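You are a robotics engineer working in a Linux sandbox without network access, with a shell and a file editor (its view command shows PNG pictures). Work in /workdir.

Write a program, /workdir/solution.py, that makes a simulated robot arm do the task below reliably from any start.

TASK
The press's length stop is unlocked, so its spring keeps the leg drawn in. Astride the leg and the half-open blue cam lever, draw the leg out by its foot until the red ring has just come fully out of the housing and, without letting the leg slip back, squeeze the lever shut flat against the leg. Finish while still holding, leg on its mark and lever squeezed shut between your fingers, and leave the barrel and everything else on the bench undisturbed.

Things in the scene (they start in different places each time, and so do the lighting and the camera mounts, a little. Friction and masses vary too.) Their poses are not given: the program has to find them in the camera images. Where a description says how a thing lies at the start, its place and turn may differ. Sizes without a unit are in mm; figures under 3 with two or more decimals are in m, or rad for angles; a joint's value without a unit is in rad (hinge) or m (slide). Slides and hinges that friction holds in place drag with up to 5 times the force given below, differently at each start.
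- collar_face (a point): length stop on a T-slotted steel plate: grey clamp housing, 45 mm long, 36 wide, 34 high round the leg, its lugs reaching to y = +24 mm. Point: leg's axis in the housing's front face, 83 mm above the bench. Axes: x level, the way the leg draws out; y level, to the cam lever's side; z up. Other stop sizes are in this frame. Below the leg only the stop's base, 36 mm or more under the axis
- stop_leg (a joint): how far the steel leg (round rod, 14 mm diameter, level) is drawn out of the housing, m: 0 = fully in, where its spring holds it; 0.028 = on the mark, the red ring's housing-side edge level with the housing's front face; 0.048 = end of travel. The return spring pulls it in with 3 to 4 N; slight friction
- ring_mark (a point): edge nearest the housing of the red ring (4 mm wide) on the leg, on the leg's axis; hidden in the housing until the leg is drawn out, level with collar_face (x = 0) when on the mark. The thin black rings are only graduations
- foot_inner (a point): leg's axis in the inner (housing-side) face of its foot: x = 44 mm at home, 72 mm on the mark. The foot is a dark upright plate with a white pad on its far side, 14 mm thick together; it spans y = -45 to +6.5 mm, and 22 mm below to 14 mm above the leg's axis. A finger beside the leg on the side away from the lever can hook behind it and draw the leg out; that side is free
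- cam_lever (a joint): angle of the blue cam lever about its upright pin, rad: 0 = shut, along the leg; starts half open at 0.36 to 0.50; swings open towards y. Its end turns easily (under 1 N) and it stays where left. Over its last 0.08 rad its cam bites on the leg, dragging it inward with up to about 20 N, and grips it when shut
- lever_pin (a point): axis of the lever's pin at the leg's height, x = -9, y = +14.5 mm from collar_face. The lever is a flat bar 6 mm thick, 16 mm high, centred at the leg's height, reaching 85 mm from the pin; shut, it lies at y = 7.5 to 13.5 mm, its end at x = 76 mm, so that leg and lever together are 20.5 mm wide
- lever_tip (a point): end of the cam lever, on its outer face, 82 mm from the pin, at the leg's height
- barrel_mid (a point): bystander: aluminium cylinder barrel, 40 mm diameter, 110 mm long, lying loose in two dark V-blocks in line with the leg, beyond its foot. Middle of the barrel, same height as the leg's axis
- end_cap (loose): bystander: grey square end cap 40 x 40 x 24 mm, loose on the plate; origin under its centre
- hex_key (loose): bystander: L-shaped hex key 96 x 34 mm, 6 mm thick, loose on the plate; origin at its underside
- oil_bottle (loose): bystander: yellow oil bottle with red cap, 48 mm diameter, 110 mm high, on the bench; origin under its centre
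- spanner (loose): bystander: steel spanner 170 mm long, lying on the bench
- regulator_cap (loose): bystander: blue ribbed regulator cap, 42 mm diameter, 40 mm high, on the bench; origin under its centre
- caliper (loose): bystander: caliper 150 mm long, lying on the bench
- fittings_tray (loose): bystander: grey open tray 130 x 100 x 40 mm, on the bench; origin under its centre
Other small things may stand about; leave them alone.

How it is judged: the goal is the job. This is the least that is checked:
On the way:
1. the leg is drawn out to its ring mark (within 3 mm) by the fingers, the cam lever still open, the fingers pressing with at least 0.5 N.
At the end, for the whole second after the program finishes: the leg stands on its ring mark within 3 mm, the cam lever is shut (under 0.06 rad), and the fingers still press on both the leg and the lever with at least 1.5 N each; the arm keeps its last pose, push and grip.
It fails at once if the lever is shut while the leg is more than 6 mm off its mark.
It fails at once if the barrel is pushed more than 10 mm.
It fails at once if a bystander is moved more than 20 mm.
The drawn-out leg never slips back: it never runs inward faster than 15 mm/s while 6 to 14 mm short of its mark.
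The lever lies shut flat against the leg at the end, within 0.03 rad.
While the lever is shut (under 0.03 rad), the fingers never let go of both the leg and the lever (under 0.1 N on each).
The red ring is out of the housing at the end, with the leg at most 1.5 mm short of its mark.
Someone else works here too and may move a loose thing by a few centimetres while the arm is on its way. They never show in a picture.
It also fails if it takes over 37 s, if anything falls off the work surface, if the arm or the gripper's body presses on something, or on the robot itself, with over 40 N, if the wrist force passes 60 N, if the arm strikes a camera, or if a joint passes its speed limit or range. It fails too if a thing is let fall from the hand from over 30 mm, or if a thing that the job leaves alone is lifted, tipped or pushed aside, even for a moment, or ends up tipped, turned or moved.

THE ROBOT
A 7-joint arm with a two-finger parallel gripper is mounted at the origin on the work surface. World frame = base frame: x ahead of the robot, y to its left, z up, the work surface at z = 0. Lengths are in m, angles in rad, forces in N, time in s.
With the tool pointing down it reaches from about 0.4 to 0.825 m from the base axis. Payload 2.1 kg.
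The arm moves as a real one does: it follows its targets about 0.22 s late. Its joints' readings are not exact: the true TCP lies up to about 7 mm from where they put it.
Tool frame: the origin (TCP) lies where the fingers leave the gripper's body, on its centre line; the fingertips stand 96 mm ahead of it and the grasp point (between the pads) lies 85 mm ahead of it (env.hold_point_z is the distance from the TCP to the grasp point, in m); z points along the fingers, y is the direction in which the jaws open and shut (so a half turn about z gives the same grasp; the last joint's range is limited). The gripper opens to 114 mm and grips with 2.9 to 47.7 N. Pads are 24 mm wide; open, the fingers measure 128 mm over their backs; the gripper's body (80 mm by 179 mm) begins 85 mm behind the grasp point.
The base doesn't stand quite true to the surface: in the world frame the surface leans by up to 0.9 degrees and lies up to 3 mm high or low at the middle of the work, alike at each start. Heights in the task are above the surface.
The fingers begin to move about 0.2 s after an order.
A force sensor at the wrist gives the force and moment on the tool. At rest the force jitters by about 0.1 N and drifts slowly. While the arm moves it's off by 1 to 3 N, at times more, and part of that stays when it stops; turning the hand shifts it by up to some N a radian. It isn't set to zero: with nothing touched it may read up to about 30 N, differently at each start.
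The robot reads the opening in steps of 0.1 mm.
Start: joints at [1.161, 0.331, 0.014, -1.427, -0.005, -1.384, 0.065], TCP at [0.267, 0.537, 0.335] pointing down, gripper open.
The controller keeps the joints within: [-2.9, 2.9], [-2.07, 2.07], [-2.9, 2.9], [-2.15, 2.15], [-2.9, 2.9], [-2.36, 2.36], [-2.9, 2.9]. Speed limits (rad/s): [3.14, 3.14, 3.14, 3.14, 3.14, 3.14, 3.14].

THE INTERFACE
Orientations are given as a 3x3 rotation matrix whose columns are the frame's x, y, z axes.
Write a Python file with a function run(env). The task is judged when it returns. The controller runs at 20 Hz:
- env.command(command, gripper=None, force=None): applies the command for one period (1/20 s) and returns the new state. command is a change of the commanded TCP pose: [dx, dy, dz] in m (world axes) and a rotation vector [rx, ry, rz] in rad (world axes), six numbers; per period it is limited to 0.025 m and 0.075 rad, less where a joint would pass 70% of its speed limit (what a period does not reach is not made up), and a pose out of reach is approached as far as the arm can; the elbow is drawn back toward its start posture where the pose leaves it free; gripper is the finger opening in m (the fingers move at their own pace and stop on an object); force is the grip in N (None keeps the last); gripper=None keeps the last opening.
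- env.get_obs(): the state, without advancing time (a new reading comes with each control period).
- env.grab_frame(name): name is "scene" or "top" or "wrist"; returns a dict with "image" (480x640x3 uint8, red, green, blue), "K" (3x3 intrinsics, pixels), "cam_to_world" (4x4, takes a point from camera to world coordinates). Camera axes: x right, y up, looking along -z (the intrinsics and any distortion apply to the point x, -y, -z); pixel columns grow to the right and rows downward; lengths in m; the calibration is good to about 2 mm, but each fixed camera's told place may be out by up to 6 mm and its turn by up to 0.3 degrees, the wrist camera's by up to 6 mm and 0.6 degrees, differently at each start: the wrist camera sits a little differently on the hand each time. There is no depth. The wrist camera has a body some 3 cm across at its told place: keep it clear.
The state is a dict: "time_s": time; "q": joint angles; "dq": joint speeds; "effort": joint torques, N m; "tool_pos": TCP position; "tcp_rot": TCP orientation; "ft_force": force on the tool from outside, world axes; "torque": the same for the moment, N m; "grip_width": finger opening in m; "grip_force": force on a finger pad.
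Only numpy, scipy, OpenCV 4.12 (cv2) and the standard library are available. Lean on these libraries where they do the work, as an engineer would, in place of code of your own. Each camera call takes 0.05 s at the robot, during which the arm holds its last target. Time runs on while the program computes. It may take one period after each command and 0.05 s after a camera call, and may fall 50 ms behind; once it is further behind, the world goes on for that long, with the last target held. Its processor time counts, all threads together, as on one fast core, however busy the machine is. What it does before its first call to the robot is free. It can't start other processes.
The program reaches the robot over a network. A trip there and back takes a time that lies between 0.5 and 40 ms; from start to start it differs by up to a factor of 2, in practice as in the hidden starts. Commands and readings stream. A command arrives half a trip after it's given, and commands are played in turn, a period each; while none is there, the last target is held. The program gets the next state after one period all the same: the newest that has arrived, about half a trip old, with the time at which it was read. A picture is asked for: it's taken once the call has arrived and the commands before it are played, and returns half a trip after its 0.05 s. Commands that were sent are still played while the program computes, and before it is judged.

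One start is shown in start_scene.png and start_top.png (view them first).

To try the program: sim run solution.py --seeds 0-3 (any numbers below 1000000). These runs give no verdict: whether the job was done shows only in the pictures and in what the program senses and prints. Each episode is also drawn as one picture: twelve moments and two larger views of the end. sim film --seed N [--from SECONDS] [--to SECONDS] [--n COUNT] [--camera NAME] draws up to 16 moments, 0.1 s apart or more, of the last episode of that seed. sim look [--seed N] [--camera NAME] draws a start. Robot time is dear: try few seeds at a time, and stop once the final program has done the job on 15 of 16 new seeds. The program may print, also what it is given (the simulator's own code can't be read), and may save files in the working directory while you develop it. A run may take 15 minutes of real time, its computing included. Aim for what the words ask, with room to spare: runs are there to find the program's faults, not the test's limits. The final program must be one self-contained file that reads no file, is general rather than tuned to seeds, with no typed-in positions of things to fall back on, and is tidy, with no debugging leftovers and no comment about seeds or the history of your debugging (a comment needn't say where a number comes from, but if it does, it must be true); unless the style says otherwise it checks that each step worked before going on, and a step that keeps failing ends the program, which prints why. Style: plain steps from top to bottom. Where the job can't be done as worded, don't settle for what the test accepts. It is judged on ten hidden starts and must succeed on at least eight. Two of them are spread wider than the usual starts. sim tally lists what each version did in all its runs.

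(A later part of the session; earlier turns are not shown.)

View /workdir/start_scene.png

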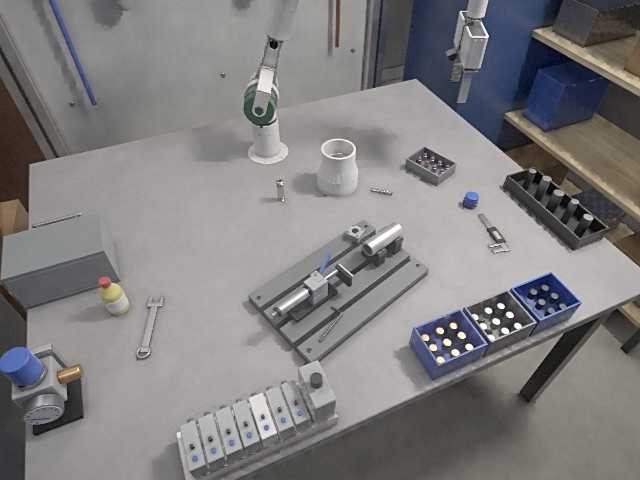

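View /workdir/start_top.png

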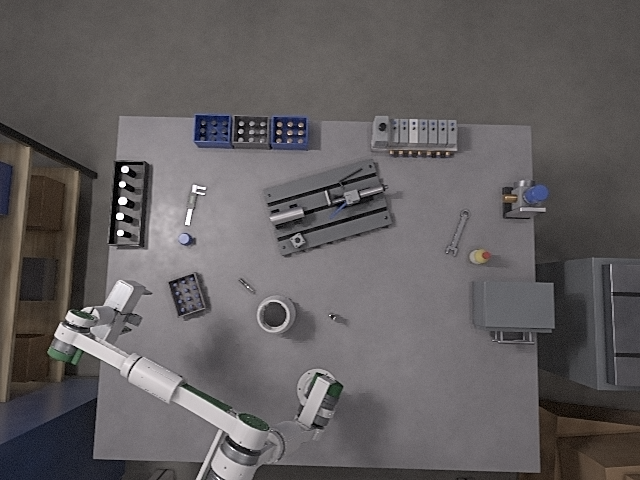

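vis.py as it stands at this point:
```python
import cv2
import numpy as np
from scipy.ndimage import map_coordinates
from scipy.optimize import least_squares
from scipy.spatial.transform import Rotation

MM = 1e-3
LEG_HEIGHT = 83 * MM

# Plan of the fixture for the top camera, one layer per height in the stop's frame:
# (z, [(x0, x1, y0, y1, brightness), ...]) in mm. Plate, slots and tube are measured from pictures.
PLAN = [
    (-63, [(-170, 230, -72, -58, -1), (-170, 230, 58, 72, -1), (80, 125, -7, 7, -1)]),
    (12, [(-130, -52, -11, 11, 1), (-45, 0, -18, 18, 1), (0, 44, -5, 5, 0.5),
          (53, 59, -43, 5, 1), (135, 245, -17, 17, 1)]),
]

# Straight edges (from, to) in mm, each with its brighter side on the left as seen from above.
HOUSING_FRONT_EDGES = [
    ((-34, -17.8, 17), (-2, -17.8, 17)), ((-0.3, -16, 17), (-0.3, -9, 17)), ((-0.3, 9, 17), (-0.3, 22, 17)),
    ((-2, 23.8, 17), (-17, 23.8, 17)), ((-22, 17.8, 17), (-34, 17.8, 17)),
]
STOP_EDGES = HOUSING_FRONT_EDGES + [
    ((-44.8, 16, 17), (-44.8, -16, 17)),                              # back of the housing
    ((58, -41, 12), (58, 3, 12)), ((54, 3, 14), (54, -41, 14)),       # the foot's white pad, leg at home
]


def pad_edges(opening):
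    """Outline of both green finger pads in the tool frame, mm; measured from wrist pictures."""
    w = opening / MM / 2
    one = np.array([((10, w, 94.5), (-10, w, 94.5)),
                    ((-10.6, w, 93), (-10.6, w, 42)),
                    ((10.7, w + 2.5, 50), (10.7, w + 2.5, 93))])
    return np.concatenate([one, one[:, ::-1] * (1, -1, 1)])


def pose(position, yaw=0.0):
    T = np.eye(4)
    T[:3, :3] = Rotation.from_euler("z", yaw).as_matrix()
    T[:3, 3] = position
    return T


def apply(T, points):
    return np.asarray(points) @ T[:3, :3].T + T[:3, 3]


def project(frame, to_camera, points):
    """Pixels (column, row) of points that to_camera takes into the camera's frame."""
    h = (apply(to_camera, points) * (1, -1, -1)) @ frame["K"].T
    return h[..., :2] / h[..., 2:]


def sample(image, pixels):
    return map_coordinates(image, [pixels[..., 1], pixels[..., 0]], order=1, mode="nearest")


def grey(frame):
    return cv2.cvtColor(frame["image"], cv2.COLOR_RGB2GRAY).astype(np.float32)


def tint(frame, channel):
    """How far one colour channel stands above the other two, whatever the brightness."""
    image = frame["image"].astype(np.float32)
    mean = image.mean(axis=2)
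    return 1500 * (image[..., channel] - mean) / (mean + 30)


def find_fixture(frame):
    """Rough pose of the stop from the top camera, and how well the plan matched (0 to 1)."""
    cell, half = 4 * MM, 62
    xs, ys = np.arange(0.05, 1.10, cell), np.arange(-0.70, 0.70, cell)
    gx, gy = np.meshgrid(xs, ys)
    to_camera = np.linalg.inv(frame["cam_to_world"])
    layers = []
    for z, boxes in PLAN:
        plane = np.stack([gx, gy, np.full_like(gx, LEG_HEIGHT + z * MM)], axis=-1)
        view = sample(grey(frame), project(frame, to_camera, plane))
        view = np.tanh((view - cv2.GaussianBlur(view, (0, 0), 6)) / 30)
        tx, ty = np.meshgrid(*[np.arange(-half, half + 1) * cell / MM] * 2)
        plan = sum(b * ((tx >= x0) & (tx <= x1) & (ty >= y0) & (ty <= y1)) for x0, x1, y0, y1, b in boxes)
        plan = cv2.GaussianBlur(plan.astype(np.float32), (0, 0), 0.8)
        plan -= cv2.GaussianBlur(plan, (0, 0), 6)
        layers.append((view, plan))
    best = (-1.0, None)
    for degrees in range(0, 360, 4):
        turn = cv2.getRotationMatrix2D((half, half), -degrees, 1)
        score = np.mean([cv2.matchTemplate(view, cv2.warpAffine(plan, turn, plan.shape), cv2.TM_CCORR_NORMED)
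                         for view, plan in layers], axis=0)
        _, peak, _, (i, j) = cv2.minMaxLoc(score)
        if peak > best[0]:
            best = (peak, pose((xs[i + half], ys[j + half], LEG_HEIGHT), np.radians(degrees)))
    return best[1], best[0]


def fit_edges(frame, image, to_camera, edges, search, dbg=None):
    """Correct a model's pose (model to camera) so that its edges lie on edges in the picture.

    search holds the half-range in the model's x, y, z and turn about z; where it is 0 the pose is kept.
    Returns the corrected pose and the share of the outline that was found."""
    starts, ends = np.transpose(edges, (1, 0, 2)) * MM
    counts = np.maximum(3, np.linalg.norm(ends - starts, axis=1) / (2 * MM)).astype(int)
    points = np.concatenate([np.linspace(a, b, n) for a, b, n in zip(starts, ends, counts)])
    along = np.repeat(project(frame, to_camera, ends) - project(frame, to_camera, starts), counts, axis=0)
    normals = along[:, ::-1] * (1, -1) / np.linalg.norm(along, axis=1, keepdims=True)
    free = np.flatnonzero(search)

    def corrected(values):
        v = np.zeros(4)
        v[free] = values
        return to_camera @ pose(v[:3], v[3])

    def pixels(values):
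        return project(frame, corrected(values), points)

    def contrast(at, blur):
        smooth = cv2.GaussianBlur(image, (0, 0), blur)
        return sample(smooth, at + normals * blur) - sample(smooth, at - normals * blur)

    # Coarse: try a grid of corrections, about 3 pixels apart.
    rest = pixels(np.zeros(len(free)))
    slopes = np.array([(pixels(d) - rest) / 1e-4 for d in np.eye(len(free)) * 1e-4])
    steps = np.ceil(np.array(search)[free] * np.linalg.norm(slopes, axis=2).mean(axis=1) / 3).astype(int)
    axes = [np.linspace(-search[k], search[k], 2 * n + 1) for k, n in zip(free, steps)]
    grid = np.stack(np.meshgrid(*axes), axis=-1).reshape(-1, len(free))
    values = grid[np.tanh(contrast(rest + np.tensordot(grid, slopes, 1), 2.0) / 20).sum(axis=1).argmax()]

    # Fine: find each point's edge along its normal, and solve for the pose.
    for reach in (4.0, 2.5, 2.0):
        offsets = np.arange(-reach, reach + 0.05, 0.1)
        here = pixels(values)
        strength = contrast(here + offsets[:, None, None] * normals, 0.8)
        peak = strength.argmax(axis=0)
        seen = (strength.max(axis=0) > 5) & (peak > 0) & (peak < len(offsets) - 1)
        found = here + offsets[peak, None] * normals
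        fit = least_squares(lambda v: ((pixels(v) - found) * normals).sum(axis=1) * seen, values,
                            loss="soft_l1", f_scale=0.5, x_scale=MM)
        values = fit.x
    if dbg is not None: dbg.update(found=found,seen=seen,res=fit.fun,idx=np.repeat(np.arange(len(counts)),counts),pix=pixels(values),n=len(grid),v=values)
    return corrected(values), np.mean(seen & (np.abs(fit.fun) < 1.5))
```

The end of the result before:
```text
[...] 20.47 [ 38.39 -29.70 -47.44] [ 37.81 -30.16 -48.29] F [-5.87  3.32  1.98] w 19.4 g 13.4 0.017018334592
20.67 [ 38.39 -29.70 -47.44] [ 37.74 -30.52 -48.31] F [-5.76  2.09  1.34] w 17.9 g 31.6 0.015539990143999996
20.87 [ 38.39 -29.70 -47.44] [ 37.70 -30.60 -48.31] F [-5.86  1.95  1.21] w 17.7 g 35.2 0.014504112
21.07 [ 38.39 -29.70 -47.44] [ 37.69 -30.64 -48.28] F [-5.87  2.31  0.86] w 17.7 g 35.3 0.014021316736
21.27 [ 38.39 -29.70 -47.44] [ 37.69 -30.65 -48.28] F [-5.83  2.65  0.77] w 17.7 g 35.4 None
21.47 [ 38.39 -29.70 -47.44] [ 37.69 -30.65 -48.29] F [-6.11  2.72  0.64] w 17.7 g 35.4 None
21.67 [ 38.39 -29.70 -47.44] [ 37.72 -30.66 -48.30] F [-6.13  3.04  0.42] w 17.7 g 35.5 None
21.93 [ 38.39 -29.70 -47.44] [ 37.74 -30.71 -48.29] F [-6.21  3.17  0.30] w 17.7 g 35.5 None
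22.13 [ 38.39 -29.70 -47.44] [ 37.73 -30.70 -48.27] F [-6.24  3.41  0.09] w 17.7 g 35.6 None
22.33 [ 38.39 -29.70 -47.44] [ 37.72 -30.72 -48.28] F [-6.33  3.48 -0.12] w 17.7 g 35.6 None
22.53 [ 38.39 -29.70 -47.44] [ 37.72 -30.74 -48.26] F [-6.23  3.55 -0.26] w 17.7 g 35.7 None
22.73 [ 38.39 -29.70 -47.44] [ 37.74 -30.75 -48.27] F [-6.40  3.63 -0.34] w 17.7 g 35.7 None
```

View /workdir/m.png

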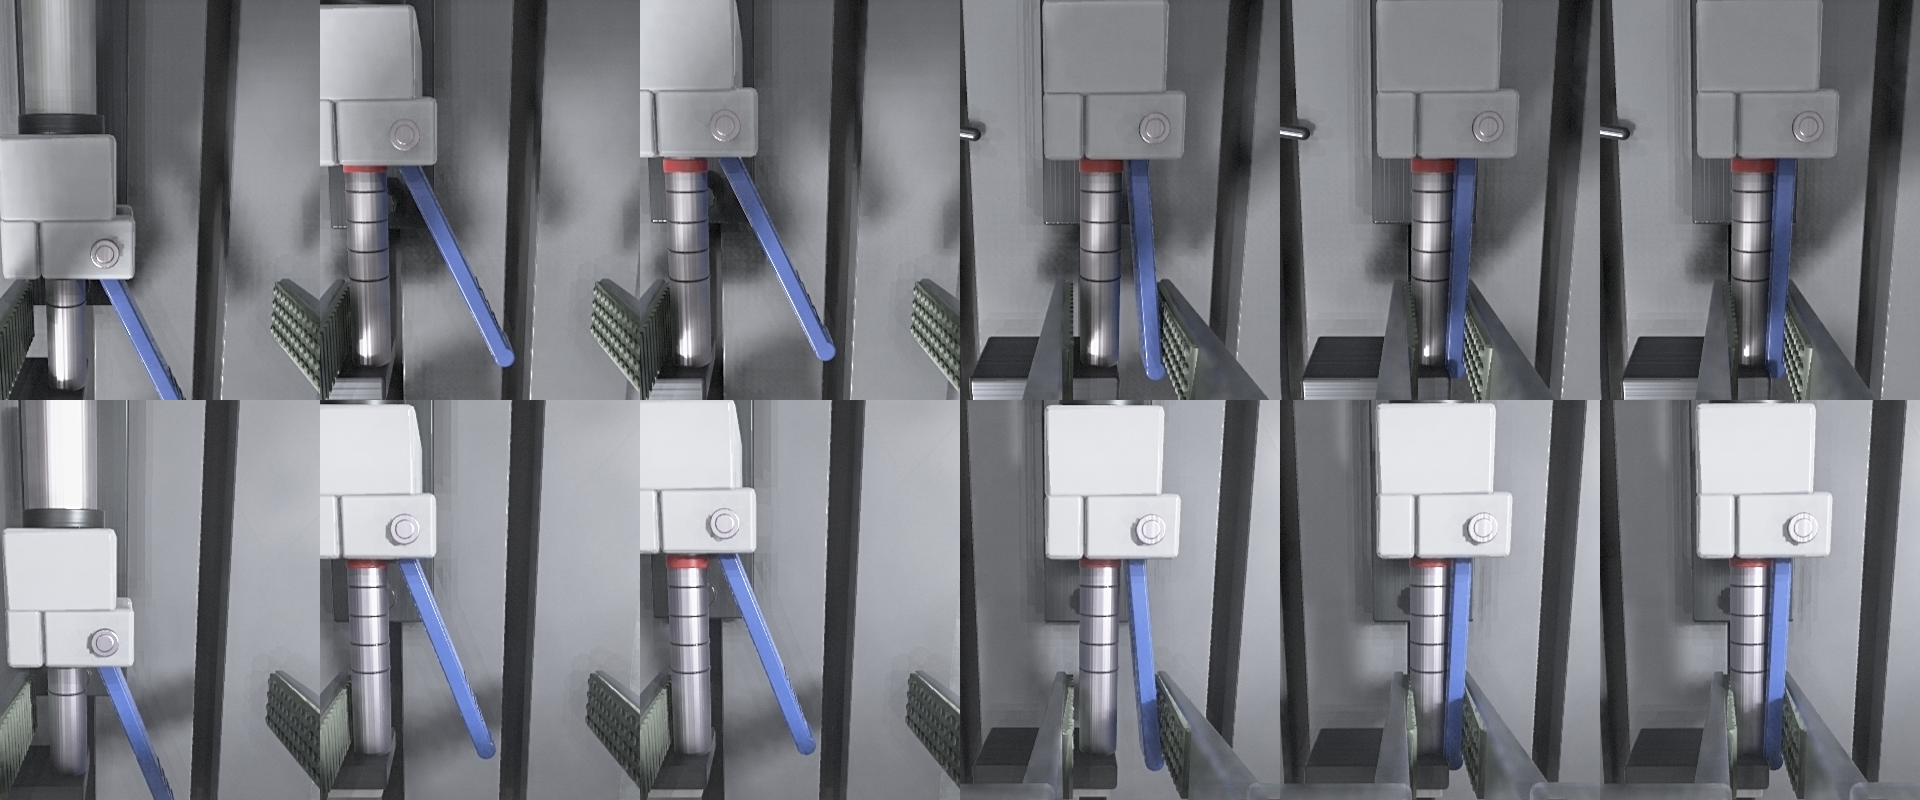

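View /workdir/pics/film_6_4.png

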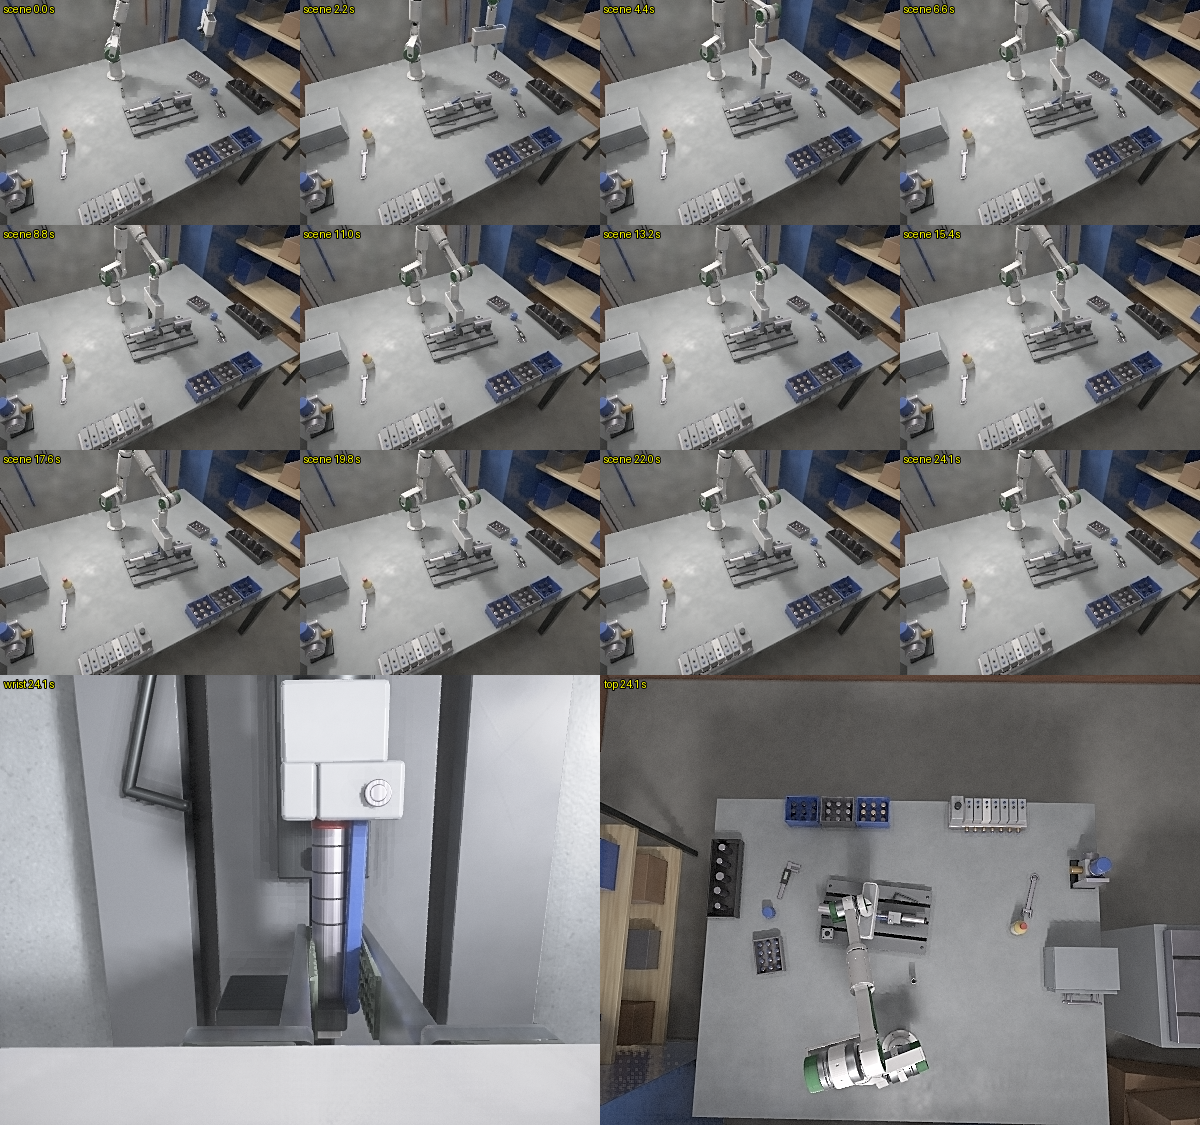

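```bash
cd /workdir; cat > solution.py <<'E'
"""Draw the length stop's leg out to its red ring and squeeze the cam lever shut on it.

The hand comes down astride leg and lever with its camera over the housing. One finger hooks
behind the foot and draws the leg out; that finger then stays put while the other one sweeps
the lever shut. Places are given in the stop's frame (x along the leg, y to the lever, z up).
"""
import cv2
import numpy as np
from scipy.ndimage import map_coordinates
from scipy.optimize import least_squares
from scipy.spatial.transform import Rotation

MM = 1e-3
RATE = 20                   # commands per second
RED, GREEN, BLUE = range(3)

LEG_HEIGHT = 83 * MM
LEVER_PIN = np.array([-9, 14.5, 0]) * MM
RING_WIDTH = 4 * MM
RING_GAP = 0.8 * MM         # wanted between housing and ring: just fully out

# Places of the TCP in the stop's frame, mm.
HIGH_VIEW = (45, 15, 240)
LOW_VIEW = (50, 15, 140)
ABOVE_GAP = (22, 33, 125)   # over the middle of the gap between housing and foot
ASTRIDE = (22, 33, 78)      # fingertips 18 mm under the leg's axis
AT_FOOT = (29, 38, 78)      # hooking finger 3 mm from the leg and 3 mm from the foot
DRAWN_OUT = (60, 38, 78)
NEARLY_SHUT_Y = 6.5         # lever left just short of where its cam bites
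SHUT_Y = 3.25               # middle of leg and shut lever

WIDE, NEARLY_SHUT, SQUEEZED = 96 * MM, 32 * MM, 12 * MM     # finger openings
GRIP, FULL_GRIP = 35.0, 47.0                                # N
BUMP = 15.0                                                 # N of unexpected force that stops a move

# Plan of the fixture for the top camera, one layer per height, in mm:
# (z, [(x0, x1, y0, y1, brightness), ...]). Sizes the task does not give are measured from pictures.
PLAN = [
    (-63, [(-170, 230, -72, -58, -1), (-170, 230, 58, 72, -1), (80, 125, -7, 7, -1)]),   # T-slots
    (12, [(-130, -52, -11, 11, 1), (-45, 0, -18, 18, 1), (0, 44, -5, 5, 0.5),            # tube, housing, leg
          (53, 59, -43, 5, 1), (135, 245, -17, 17, 1)]),                                 # foot's pad, barrel
]

# Straight edges (from, to) in mm, each with its brighter side on the left as seen from above.
HOUSING_EDGES = [
    ((-34, -17.8, 17), (-2, -17.8, 17)), ((-0.3, -16, 17), (-0.3, -9, 17)), ((-0.3, 9, 17), (-0.3, 22, 17)),
    ((-2, 23.8, 17), (-17, 23.8, 17)), ((-22, 17.8, 17), (-34, 17.8, 17)),
]
STOP_EDGES = HOUSING_EDGES + [
    ((-44.8, 16, 17), (-44.8, -16, 17)),                            # back of the housing
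    ((58, -41, 12), (58, 3, 12)), ((54, 3, 14), (54, -41, 14)),     # the foot's white pad, leg at home
]
LEVER_EDGES = [((55, -1, 8), (15, -1, 8))]                          # outer top edge, from the pin


def pad_edges(opening):
    """Outline of both green finger pads in the tool frame, mm, as measured from wrist pictures."""
    w = opening / MM / 2
    one = np.array([((10, w, 94.5), (-10, w, 94.5)),
                    ((-10.6, w, 93), (-10.6, w, 42)),
                    ((10.7, w + 2.5, 50), (10.7, w + 2.5, 93))])
    return np.concatenate([one, one[:, ::-1] * (1, -1, 1)])


class StepFailed(Exception):
    """A step did not work; the message says why."""


# ---------------------------------------------------------------- geometry and pictures

def pose(position, yaw=0.0):
    T = np.eye(4)
    T[:3, :3] = Rotation.from_euler("z", yaw).as_matrix()
    T[:3, 3] = position
    return T


def apply(T, points):
    return np.asarray(points) @ T[:3, :3].T + T[:3, 3]


def project(frame, to_camera, points):
    """Pixels (column, row) of points that to_camera takes into the camera's frame."""
    h = (apply(to_camera, points) * (1, -1, -1)) @ frame["K"].T
    return h[..., :2] / h[..., 2:]


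def sample(image, pixels):
    return map_coordinates(image, [pixels[..., 1], pixels[..., 0]], order=1, mode="nearest")


def grey(frame):
    return cv2.cvtColor(frame["image"], cv2.COLOR_RGB2GRAY).astype(np.float32)


def tint(frame, channel):
    """How far one colour channel stands out, whatever the brightness."""
    image = frame["image"].astype(np.float32)
    mean = image.mean(axis=2)
    return 1500 * (image[..., channel] - mean) / (mean + 30)


def match_plan(frame):
    """Search the bench for the fixture's plan. Returns the stop's rough pose and the correlation."""
    cell, half = 4 * MM, 62
    xs, ys = np.arange(0.05, 1.15, cell), np.arange(-0.70, 0.70, cell)
    gx, gy = np.meshgrid(xs, ys)
    px, py = np.meshgrid(*[np.arange(-half, half + 1) * cell / MM] * 2)
    to_camera = np.linalg.inv(frame["cam_to_world"])
    layers = []
    for z, boxes in PLAN:
        plane = np.stack([gx, gy, np.full_like(gx, LEG_HEIGHT + z * MM)], axis=-1)
        view = sample(grey(frame), project(frame, to_camera, plane))
        view = np.tanh((view - cv2.GaussianBlur(view, (0, 0), 6)) / 30)
        plan = sum(b * ((px >= x0) & (px <= x1) & (py >= y0) & (py <= y1)) for x0, x1, y0, y1, b in boxes)
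        plan = cv2.GaussianBlur(plan.astype(np.float32), (0, 0), 0.8)
        layers.append((view, plan - cv2.GaussianBlur(plan, (0, 0), 6)))

    stop, best = None, -1.0
    for degrees in range(0, 360, 3):
        turn = cv2.getRotationMatrix2D((half, half), -degrees, 1)
        score = np.mean([cv2.matchTemplate(view, cv2.warpAffine(plan, turn, plan.shape), cv2.TM_CCORR_NORMED)
                         for view, plan in layers], axis=0)
        _, peak, _, (i, j) = cv2.minMaxLoc(score)
        if peak > best:
            stop, best = pose((xs[i + half], ys[j + half], LEG_HEIGHT), np.radians(degrees)), peak
    return stop, best


def fit_edges(frame, image, to_camera, edges, search):
    """Correct a model's pose (model to camera) so that its edges lie on edges in the image.

    search holds the half-ranges in the model's x, y, z and turn about z; where it is 0 the pose
    is kept. Returns the corrected pose and the share of the outline that was found."""
    starts, ends = np.transpose(edges, (1, 0, 2)) * MM
    counts = np.maximum(3, np.linalg.norm(ends - starts, axis=1) / (2 * MM)).astype(int)
    points = np.concatenate([np.linspace(a, b, n) for a, b, n in zip(starts, ends, counts)])
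    along = np.repeat(project(frame, to_camera, ends) - project(frame, to_camera, starts), counts, axis=0)
    normals = along[:, ::-1] * (1, -1) / np.linalg.norm(along, axis=1, keepdims=True)
    free = np.flatnonzero(search)

    def corrected(values):
        change = np.zeros(4)
        change[free] = values
        return to_camera @ pose(change[:3], change[3])

    def pixels(values):
        return project(frame, corrected(values), points)

    def contrast(at, blur):
        smooth = cv2.GaussianBlur(image, (0, 0), blur)
        return sample(smooth, at + normals * blur) - sample(smooth, at - normals * blur)

    # Coarse: try a grid of corrections about 3 pixels apart.
    rest = pixels(np.zeros(len(free)))
    slopes = np.array([(pixels(nudge) - rest) / 1e-4 for nudge in np.eye(len(free)) * 1e-4])
    steps = np.ceil(np.array(search)[free] * np.linalg.norm(slopes, axis=2).mean(axis=1) / 3).astype(int)
    axes = [np.linspace(-search[k], search[k], 2 * n + 1) for k, n in zip(free, steps)]
    grid = np.stack(np.meshgrid(*axes), axis=-1).reshape(-1, len(free))
    values = grid[np.tanh(contrast(rest + np.tensordot(grid, slopes, 1), 2.0) / 20).sum(axis=1).argmax()]

    # Fine: find each point's edge along its normal and solve for the pose.
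    for reach in (4.0, 2.5, 2.0):
        offsets = np.arange(-reach, reach + 0.05, 0.1)
        here = pixels(values)
        strength = contrast(here + offsets[:, None, None] * normals, 0.8)
        peak = strength.argmax(axis=0)
        seen = (strength.max(axis=0) > 5) & (peak > 0) & (peak < len(offsets) - 1)
        found = here + offsets[peak, None] * normals
        fit = least_squares(lambda v: ((pixels(v) - found) * normals).sum(axis=1) * seen, values,
                            loss="soft_l1", f_scale=0.5, x_scale=MM)
        values = fit.x
    return corrected(values), np.mean(seen & (np.abs(fit.fun) < 1.5))


def ring_gap(frame, stop_to_camera):
    """Gap from the housing's face to the red ring, negative while the ring is partly hidden.

    It is read off the ring's far edge, which shows first. None if no ring shows."""
    x = np.arange(-1, 16, 0.1)
    leg_top = np.stack(np.broadcast_arrays(x, np.linspace(-3, 3, 13)[:, None], 6.8), axis=-1) * MM
    red = sample(tint(frame, RED), project(frame, stop_to_camera, leg_top)).mean(axis=0)
    red -= np.median(red)
    peak = red.argmax()
    if red[peak] < 100:
        return None
    return x[peak + np.argmax(red[peak:] < red[peak] / 2)] * MM - RING_WIDTH


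def lever_angle(frame, stop_to_camera):
    """Angle of the nearly shut lever, or None if its edge does not show."""
    shut = stop_to_camera @ pose(LEVER_PIN)
    lever, share = fit_edges(frame, tint(frame, BLUE), shut, LEVER_EDGES, (0, 0, 0, 0.15))
    turn = np.linalg.inv(shut) @ lever
    return np.arctan2(turn[1, 0], turn[0, 0]) if share > 0.5 else None


# ---------------------------------------------------------------- the robot

class Robot:
    """The arm and its wrist camera, moving in the frame of the stop as last seen."""

    def __init__(self, env):
        self.env = env
        self.state = env.get_obs()
        self.stop = None            # stop to world
        self.mount = None           # tool to wrist camera

    def tool(self):
        T = pose(self.state["tool_pos"])
        T[:3, :3] = self.state["tcp_rot"]
        return T

    def place(self):
        """The TCP in the stop's frame, mm."""
        return apply(np.linalg.inv(self.stop), self.state["tool_pos"]) / MM

    def wait(self, seconds, **grip):
        for _ in range(round(seconds * RATE)):
            self.state = self.env.command(np.zeros(6), **grip)

    def move_by(self, shift, seconds, turn=np.zeros(3), opening=None, guard=BUMP):
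        """Glide by shift (stop's axes, mm), the fingers keeping in step, and let the arm settle.

        If the wrist force changes by more than guard, back off the last few periods and fail."""
        travel = np.r_[self.stop[:3, :3] @ shift * MM, turn]
        t = np.clip(np.arange(round((seconds + 0.6) * RATE) + 1) / round(seconds * RATE), 0, 1)
        progress = t * t * (3 - 2 * t)
        width, force = self.state["grip_width"], self.state["ft_force"]
        for k in range(1, len(t)):
            fingers = None if opening is None else width + (opening - width) * progress[k]
            self.state = self.env.command(travel * (progress[k] - progress[k - 1]), gripper=fingers)
            if np.linalg.norm(self.state["ft_force"] - force) > guard:
                for part in np.diff(progress[:k + 1])[::-1][:8]:
                    self.state = self.env.command(-travel * part)
                self.wait(0.5)
                raise StepFailed("the hand met something in its way")

    def move_to(self, place, seconds, **options):
        """Glide to a place, fingers down, jaws across the leg and camera on the housing's side."""
        wanted = self.stop[:3, :3] @ np.diag([-1, 1, -1])
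        turn = Rotation.from_matrix(wanted @ self.state["tcp_rot"].T).as_rotvec()
        here, there = self.state["tool_pos"], apply(self.stop, np.multiply(place, MM))
        swing = np.arctan2(there[1], there[0]) - np.arctan2(here[1], here[0])
        if abs(self.state["q"][6] + swing - turn[2]) > np.pi:       # the last joint must go the other way round
            turn *= 1 - 2 * np.pi / np.linalg.norm(turn)
        self.move_by(place - self.place(), seconds, turn, **options)

    def look(self, edges, search, least_share):
        """Update the stop's pose from a wrist picture. Returns the picture and stop to camera."""
        for _ in range(3):
            frame = self.env.grab_frame("wrist")
            to_camera = self.mount @ np.linalg.inv(self.tool())
            seen, share = fit_edges(frame, grey(frame), to_camera @ self.stop, edges, search)
            if share >= least_share:
                self.stop = np.linalg.inv(to_camera) @ seen
                return frame, seen
            self.wait(0.2)
        raise StepFailed(f"the wrist camera finds only {share:.0%} of the stop's outline")

    def look_at_housing(self):
        return self.look(HOUSING_EDGES, (4 * MM, 4 * MM, 0, 0), 0.3)


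# ---------------------------------------------------------------- the steps

def find_stop(robot):
    for _ in range(3):
        robot.stop, score = match_plan(robot.env.grab_frame("top"))
        if score > 0.2:
            return
    raise StepFailed("the top camera does not find the length stop")


def calibrate_wrist_camera(robot):
    """Correct the camera's told mount by where the finger pads show in its picture."""
    for _ in range(3):
        frame = robot.env.grab_frame("wrist")
        told = np.linalg.inv(frame["cam_to_world"]) @ robot.tool()
        robot.mount, share = fit_edges(frame, tint(frame, GREEN), told, pad_edges(robot.state["grip_width"]),
                                       (10 * MM, 10 * MM, 10 * MM, 0))
        if share > 0.5:
            return
        robot.move_by((10, 10, 0), 0.5)
    raise StepFailed("the wrist camera does not find the finger pads")


def get_astride(robot):
    """Lower the open fingers between housing and foot, either side of leg and lever."""
    for tries_left in (1, 0):
        robot.move_to(LOW_VIEW, 1.3)
        robot.look(STOP_EDGES, (6 * MM, 6 * MM, 6 * MM, 0.02), 0.5)
        robot.move_to(ABOVE_GAP, 1.0, opening=WIDE)
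        try:
            robot.move_to(ASTRIDE, 1.4)
            break
        except StepFailed:
            robot.move_by((0, 0, ABOVE_GAP[2] - robot.place()[2]), 0.8, guard=np.inf)
            if not tries_left:
                raise
    robot.look_at_housing()
    if np.abs(robot.place() - ASTRIDE).max() > 5:
        raise StepFailed("the fingers are not astride the leg and the lever")


def trim_to_mark(robot, tolerance):
    """Nudge the hooked leg along until the ring stands just clear of the housing."""
    for tries_left in range(4, -1, -1):
        gap = ring_gap(*robot.look_at_housing())
        error = RING_WIDTH if gap is None else RING_GAP - gap
        if abs(error) <= (tolerance if tries_left else 2 * tolerance):
            return
        if tries_left:
            robot.move_by((0.85 * error / MM, 0, 0), 0.4)
    raise StepFailed("the red ring does not come out" if gap is None else "the leg does not settle on its mark")


def squeeze_lever(robot):
    """Centre the hand on leg and lever and squeeze, harder if the lever is not yet flat."""
    robot.move_by((0, SHUT_Y - robot.place()[1], 0), 1.6, opening=SQUEEZED, guard=2 * BUMP)
    for force in (GRIP, FULL_GRIP):
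        robot.wait(0.5, force=force)
        frame, seen = robot.look_at_housing()
        angle = lever_angle(frame, seen)
        if angle is not None and angle < 0.025 and robot.state["grip_force"] > GRIP / 2:
            return angle, ring_gap(frame, seen)
    raise StepFailed("the lever is not seen shut flat between the fingers")


def run(env):
    robot = Robot(env)
    try:
        # 1. Find the stop from above, then measure it against the fingers with the wrist camera.
        find_stop(robot)
        robot.move_to(HIGH_VIEW, 3.5, guard=2 * BUMP)
        calibrate_wrist_camera(robot)
        robot.look(STOP_EDGES, (30 * MM, 30 * MM, 12 * MM, 0.08), 0.5)

        # 2. Come down astride the leg and the open lever.
        get_astride(robot)

        # 3. Hook the foot and draw the leg out to its mark.
        robot.move_to(AT_FOOT, 0.6)
        robot.move_to(DRAWN_OUT, 2.0)
        trim_to_mark(robot, 1.0 * MM)

        # 4. Sweep the lever nearly shut. The hand shifts as it closes, so the hooking finger
        #    stays behind the foot. Trim again while the leg is still free to slide.
        robot.wait(0.05, force=GRIP)
        robot.move_by((0, NEARLY_SHUT_Y - robot.place()[1], 0), 2.0, opening=NEARLY_SHUT)
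        trim_to_mark(robot, 0.5 * MM)

        # 5. Squeeze the lever shut and keep holding.
        angle, gap = squeeze_lever(robot)
        if gap is None or abs(gap - RING_GAP) > 2 * MM:
            raise StepFailed("the leg left its mark as the lever shut")
        print(f"Done: ring {gap / MM:+.1f} mm from the housing, lever at {angle:.3f} rad, "
              f"gripping with {robot.state['grip_force']:.0f} N.")
    except StepFailed as reason:
        print(f"Stopped: {reason}.")
E
for s in $(seq 100 123); do sim look --seed $s --camera top; done > looks.txt
cat > t2.py <<'E'
from solution import *
import solution,pickle
f=pickle.load(open('d/e0.pkl','rb'))[1]['top'];ims=[]
for p in [l.split()[-1] for l in open('looks.txt')]:
    f['image']=cv2.imread(p)[...,::-1].copy()
    sc=[];mm=cv2.minMaxLoc
    def hook(s): r=mm(s);sc.append(r[1]);return r
    cv2.minMaxLoc=hook;S,q=match_plan(f);cv2.minMaxLoc=mm
    k=np.argmax(sc);other=np.roll(sc,-k)[6:-5].max()
    print(S[:3,3].round(3),k*3,'%.2f other %.2f'%(q,other))
    im=cv2.imread(p);C=np.linalg.inv(f['cam_to_world'])@S
    for a in project(f,C,np.array([[-45,0,17],[0,0,17],[58,-43,12]])*MM): cv2.circle(im,tuple(np.int32(a.round())),2,(0,0,255),-1)
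    ims.append(im[110:310,180:470])
cv2.imwrite('m.png',np.vstack([np.hstack(ims[i:i+6]) for i in range(0,24,6)]))
import glob
for p in glob.glob('d/r_*'):
    L=pickle.load(open(p,'rb'))
E
python3 t2.py
```

View /workdir/m.png

```text
[0.598 0.004 0.083] 75 0.35 other 0.27
[ 0.65  -0.056  0.083] 117 0.37 other 0.32
[ 0.506 -0.188  0.083] 69 0.32 other 0.28
[ 0.486 -0.22   0.083] 105 0.37 other 0.30
[0.502 0.016 0.083] 111 0.38 other 0.31
[0.618 0.024 0.083] 93 0.31 other 0.27
[ 0.486 -0.184  0.083] 84 0.33 other 0.28
[ 0.526 -0.064  0.083] 96 0.32 other 0.28
[ 0.446 -0.072  0.083] 60 0.40 other 0.33
[0.642 0.088 0.083] 99 0.33 other 0.29
[0.634 0.048 0.083] 93 0.31 other 0.25
[ 0.494 -0.044  0.083] 105 0.32 other 0.27
[0.478 0.032 0.083] 69 0.37 other 0.27
[ 0.498 -0.228  0.083] 99 0.34 other 0.25
[ 0.574 -0.072  0.083] 102 0.34 other 0.29
[0.694 0.032 0.083] 117 0.29 other 0.29
[0.594 0.044 0.083] 102 0.39 other 0.31
[ 0.602 -0.184  0.083] 75 0.29 other 0.24
[0.506 0.108 0.083] 87 0.31 other 0.22
[ 0.474 -0.028  0.083] 57 0.39 other 0.30
[ 0.59  -0.172  0.083] 114 0.35 other 0.29
[ 0.494 -0.116  0.083] 102 0.39 other 0.29
[ 0.498 -0.04   0.083] 75 0.38 other 0.31
[ 0.454 -0.116  0.083] 72 0.34 other 0.28
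```

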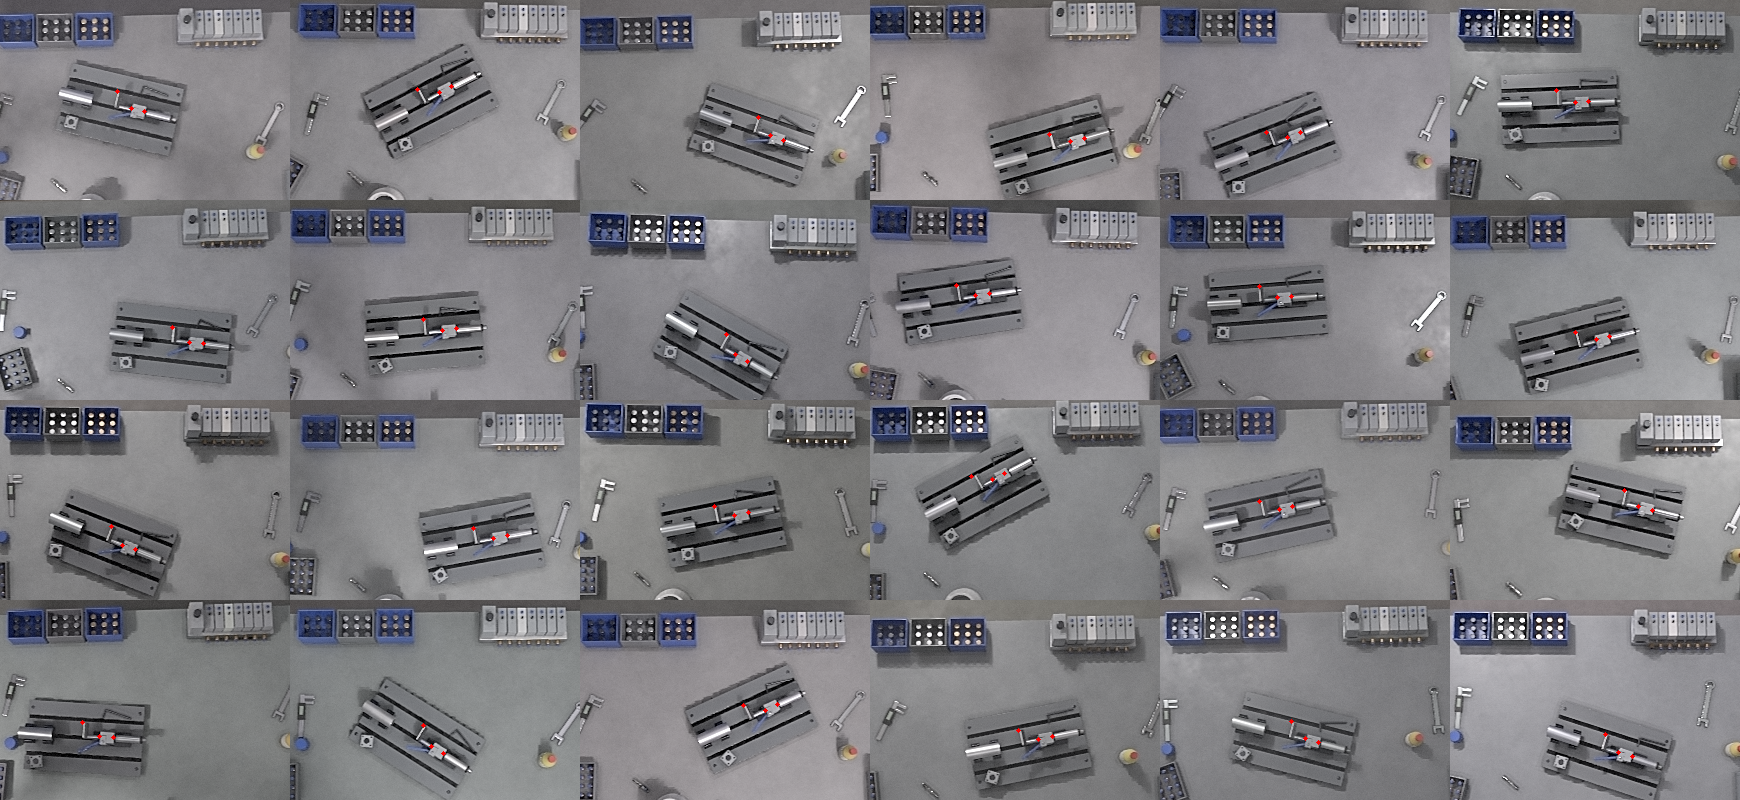

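```bash
cd /workdir; python3 - <<'E'
s=open('solution.py').read()
a=s.index('# Plan of the fixture');b=s.index('# Straight edges')
s=s[:a]+'''# Plan of the fixture for the top camera, in layers: (z, colour or None for grey, bars), in mm, with
# each bar as (from, to, width, +1 bright or -1 dark). Sizes not given in the task are measured from pictures.
PLAN = [
    (-63, None, [((-170, -65), (230, -65), 14, -1), ((-170, 65), (230, 65), 14, -1),    # outer T-slots
                 ((80, 0), (125, 0), 14, -1)]),                                         # middle T-slot
    (12, None, [((-130, 0), (-52, 0), 22, 1), ((-45, 0), (0, 0), 36, 1),                # spring tube, housing
                ((56, -43), (56, 5), 6, 1), ((135, 0), (245, 0), 34, 1)]),              # foot's pad, barrel
    (8, BLUE, [((2, 15), (70, 46), 9, 1)]),                                             # half-open lever
]

'''+s[b:]
a=s.index('def match_plan');b=s.index('def fit_edges')
s=s[:a]+'''def match_plan(frame):
    """Search the bench for the fixture's plan. Returns the stop's rough pose and a score up to 1."""
    cell, half = 4 * MM, 62
    xs, ys = np.arange(0.05, 1.15, cell), np.arange(-0.70, 0.70, cell)
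    gx, gy = np.meshgrid(xs, ys)
    plan_xy = np.stack(np.meshgrid(*[np.arange(-half, half + 1) * cell / MM] * 2), axis=-1)
    to_camera = np.linalg.inv(frame["cam_to_world"])
    layers = []
    for z, colour, bars in PLAN:
        plane = np.stack([gx, gy, np.full_like(gx, LEG_HEIGHT + z * MM)], axis=-1)
        view = sample(grey(frame) if colour is None else tint(frame, colour) / 3, project(frame, to_camera, plane))
        view = np.tanh((view - cv2.GaussianBlur(view, (0, 0), 6)) / 30)
        plan = np.zeros(plan_xy.shape[:2], np.float32)
        for start, end, width, brightness in bars:
            dx, dy = np.subtract(end, start)
            length = np.hypot(dx, dy)
            local = (plan_xy - np.add(start, end) / 2) @ np.array([[dx, -dy], [dy, dx]]) / length
            plan[(np.abs(local) <= (length / 2, width / 2)).all(axis=-1)] = brightness
        plan = cv2.GaussianBlur(plan, (0, 0), 0.8) - cv2.GaussianBlur(plan, (0, 0), 4)
        layers.append((view, plan / np.abs(plan).sum()))

    stop, best = None, -1.0
    for degrees in range(0, 360, 3):
        turn = cv2.getRotationMatrix2D((half, half), -degrees, 1)
        score = np.mean([cv2.matchTemplate(view, cv2.warpAffine(plan, turn, plan.shape), cv2.TM_CCORR)
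                         for view, plan in layers], axis=0)
        _, peak, _, (i, j) = cv2.minMaxLoc(score)
        if peak > best:
            stop, best = pose((xs[i + half], ys[j + half], LEG_HEIGHT), np.radians(degrees)), peak
    return stop, best


'''+s[b:]
open('solution.py','w').write(s)
E
time python3 t2.py
```

```text
[0.598 0.004 0.083] 75 0.43 other 0.22
[ 0.65  -0.056  0.083] 117 0.49 other 0.26
[ 0.506 -0.188  0.083] 69 0.40 other 0.22
[ 0.486 -0.22   0.083] 105 0.46 other 0.24
[0.506 0.008 0.083] 111 0.45 other 0.25
[0.618 0.024 0.083] 93 0.44 other 0.25
[ 0.486 -0.184  0.083] 84 0.40 other 0.21
[ 0.526 -0.06   0.083] 96 0.42 other 0.23
[ 0.446 -0.072  0.083] 60 0.48 other 0.26
[0.642 0.088 0.083] 99 0.44 other 0.24
[0.63  0.048 0.083] 93 0.42 other 0.23
[ 0.494 -0.044  0.083] 105 0.42 other 0.22
[0.478 0.032 0.083] 69 0.44 other 0.22
[ 0.498 -0.228  0.083] 99 0.43 other 0.20
[ 0.574 -0.072  0.083] 102 0.45 other 0.23
[0.698 0.02  0.083] 117 0.44 other 0.26
[0.594 0.04  0.083] 102 0.46 other 0.23
[ 0.602 -0.184  0.083] 75 0.44 other 0.24
[0.506 0.104 0.083] 87 0.40 other 0.21
[ 0.474 -0.028  0.083] 57 0.47 other 0.25
[ 0.59  -0.172  0.083] 114 0.47 other 0.24
[ 0.494 -0.12   0.083] 102 0.45 other 0.21
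[ 0.498 -0.044  0.083] 75 0.42 other 0.22
[ 0.454 -0.116  0.083] 72 0.45 other 0.27

real	0m11.583s
user	0m11.996s
sys	0m0.137s
```

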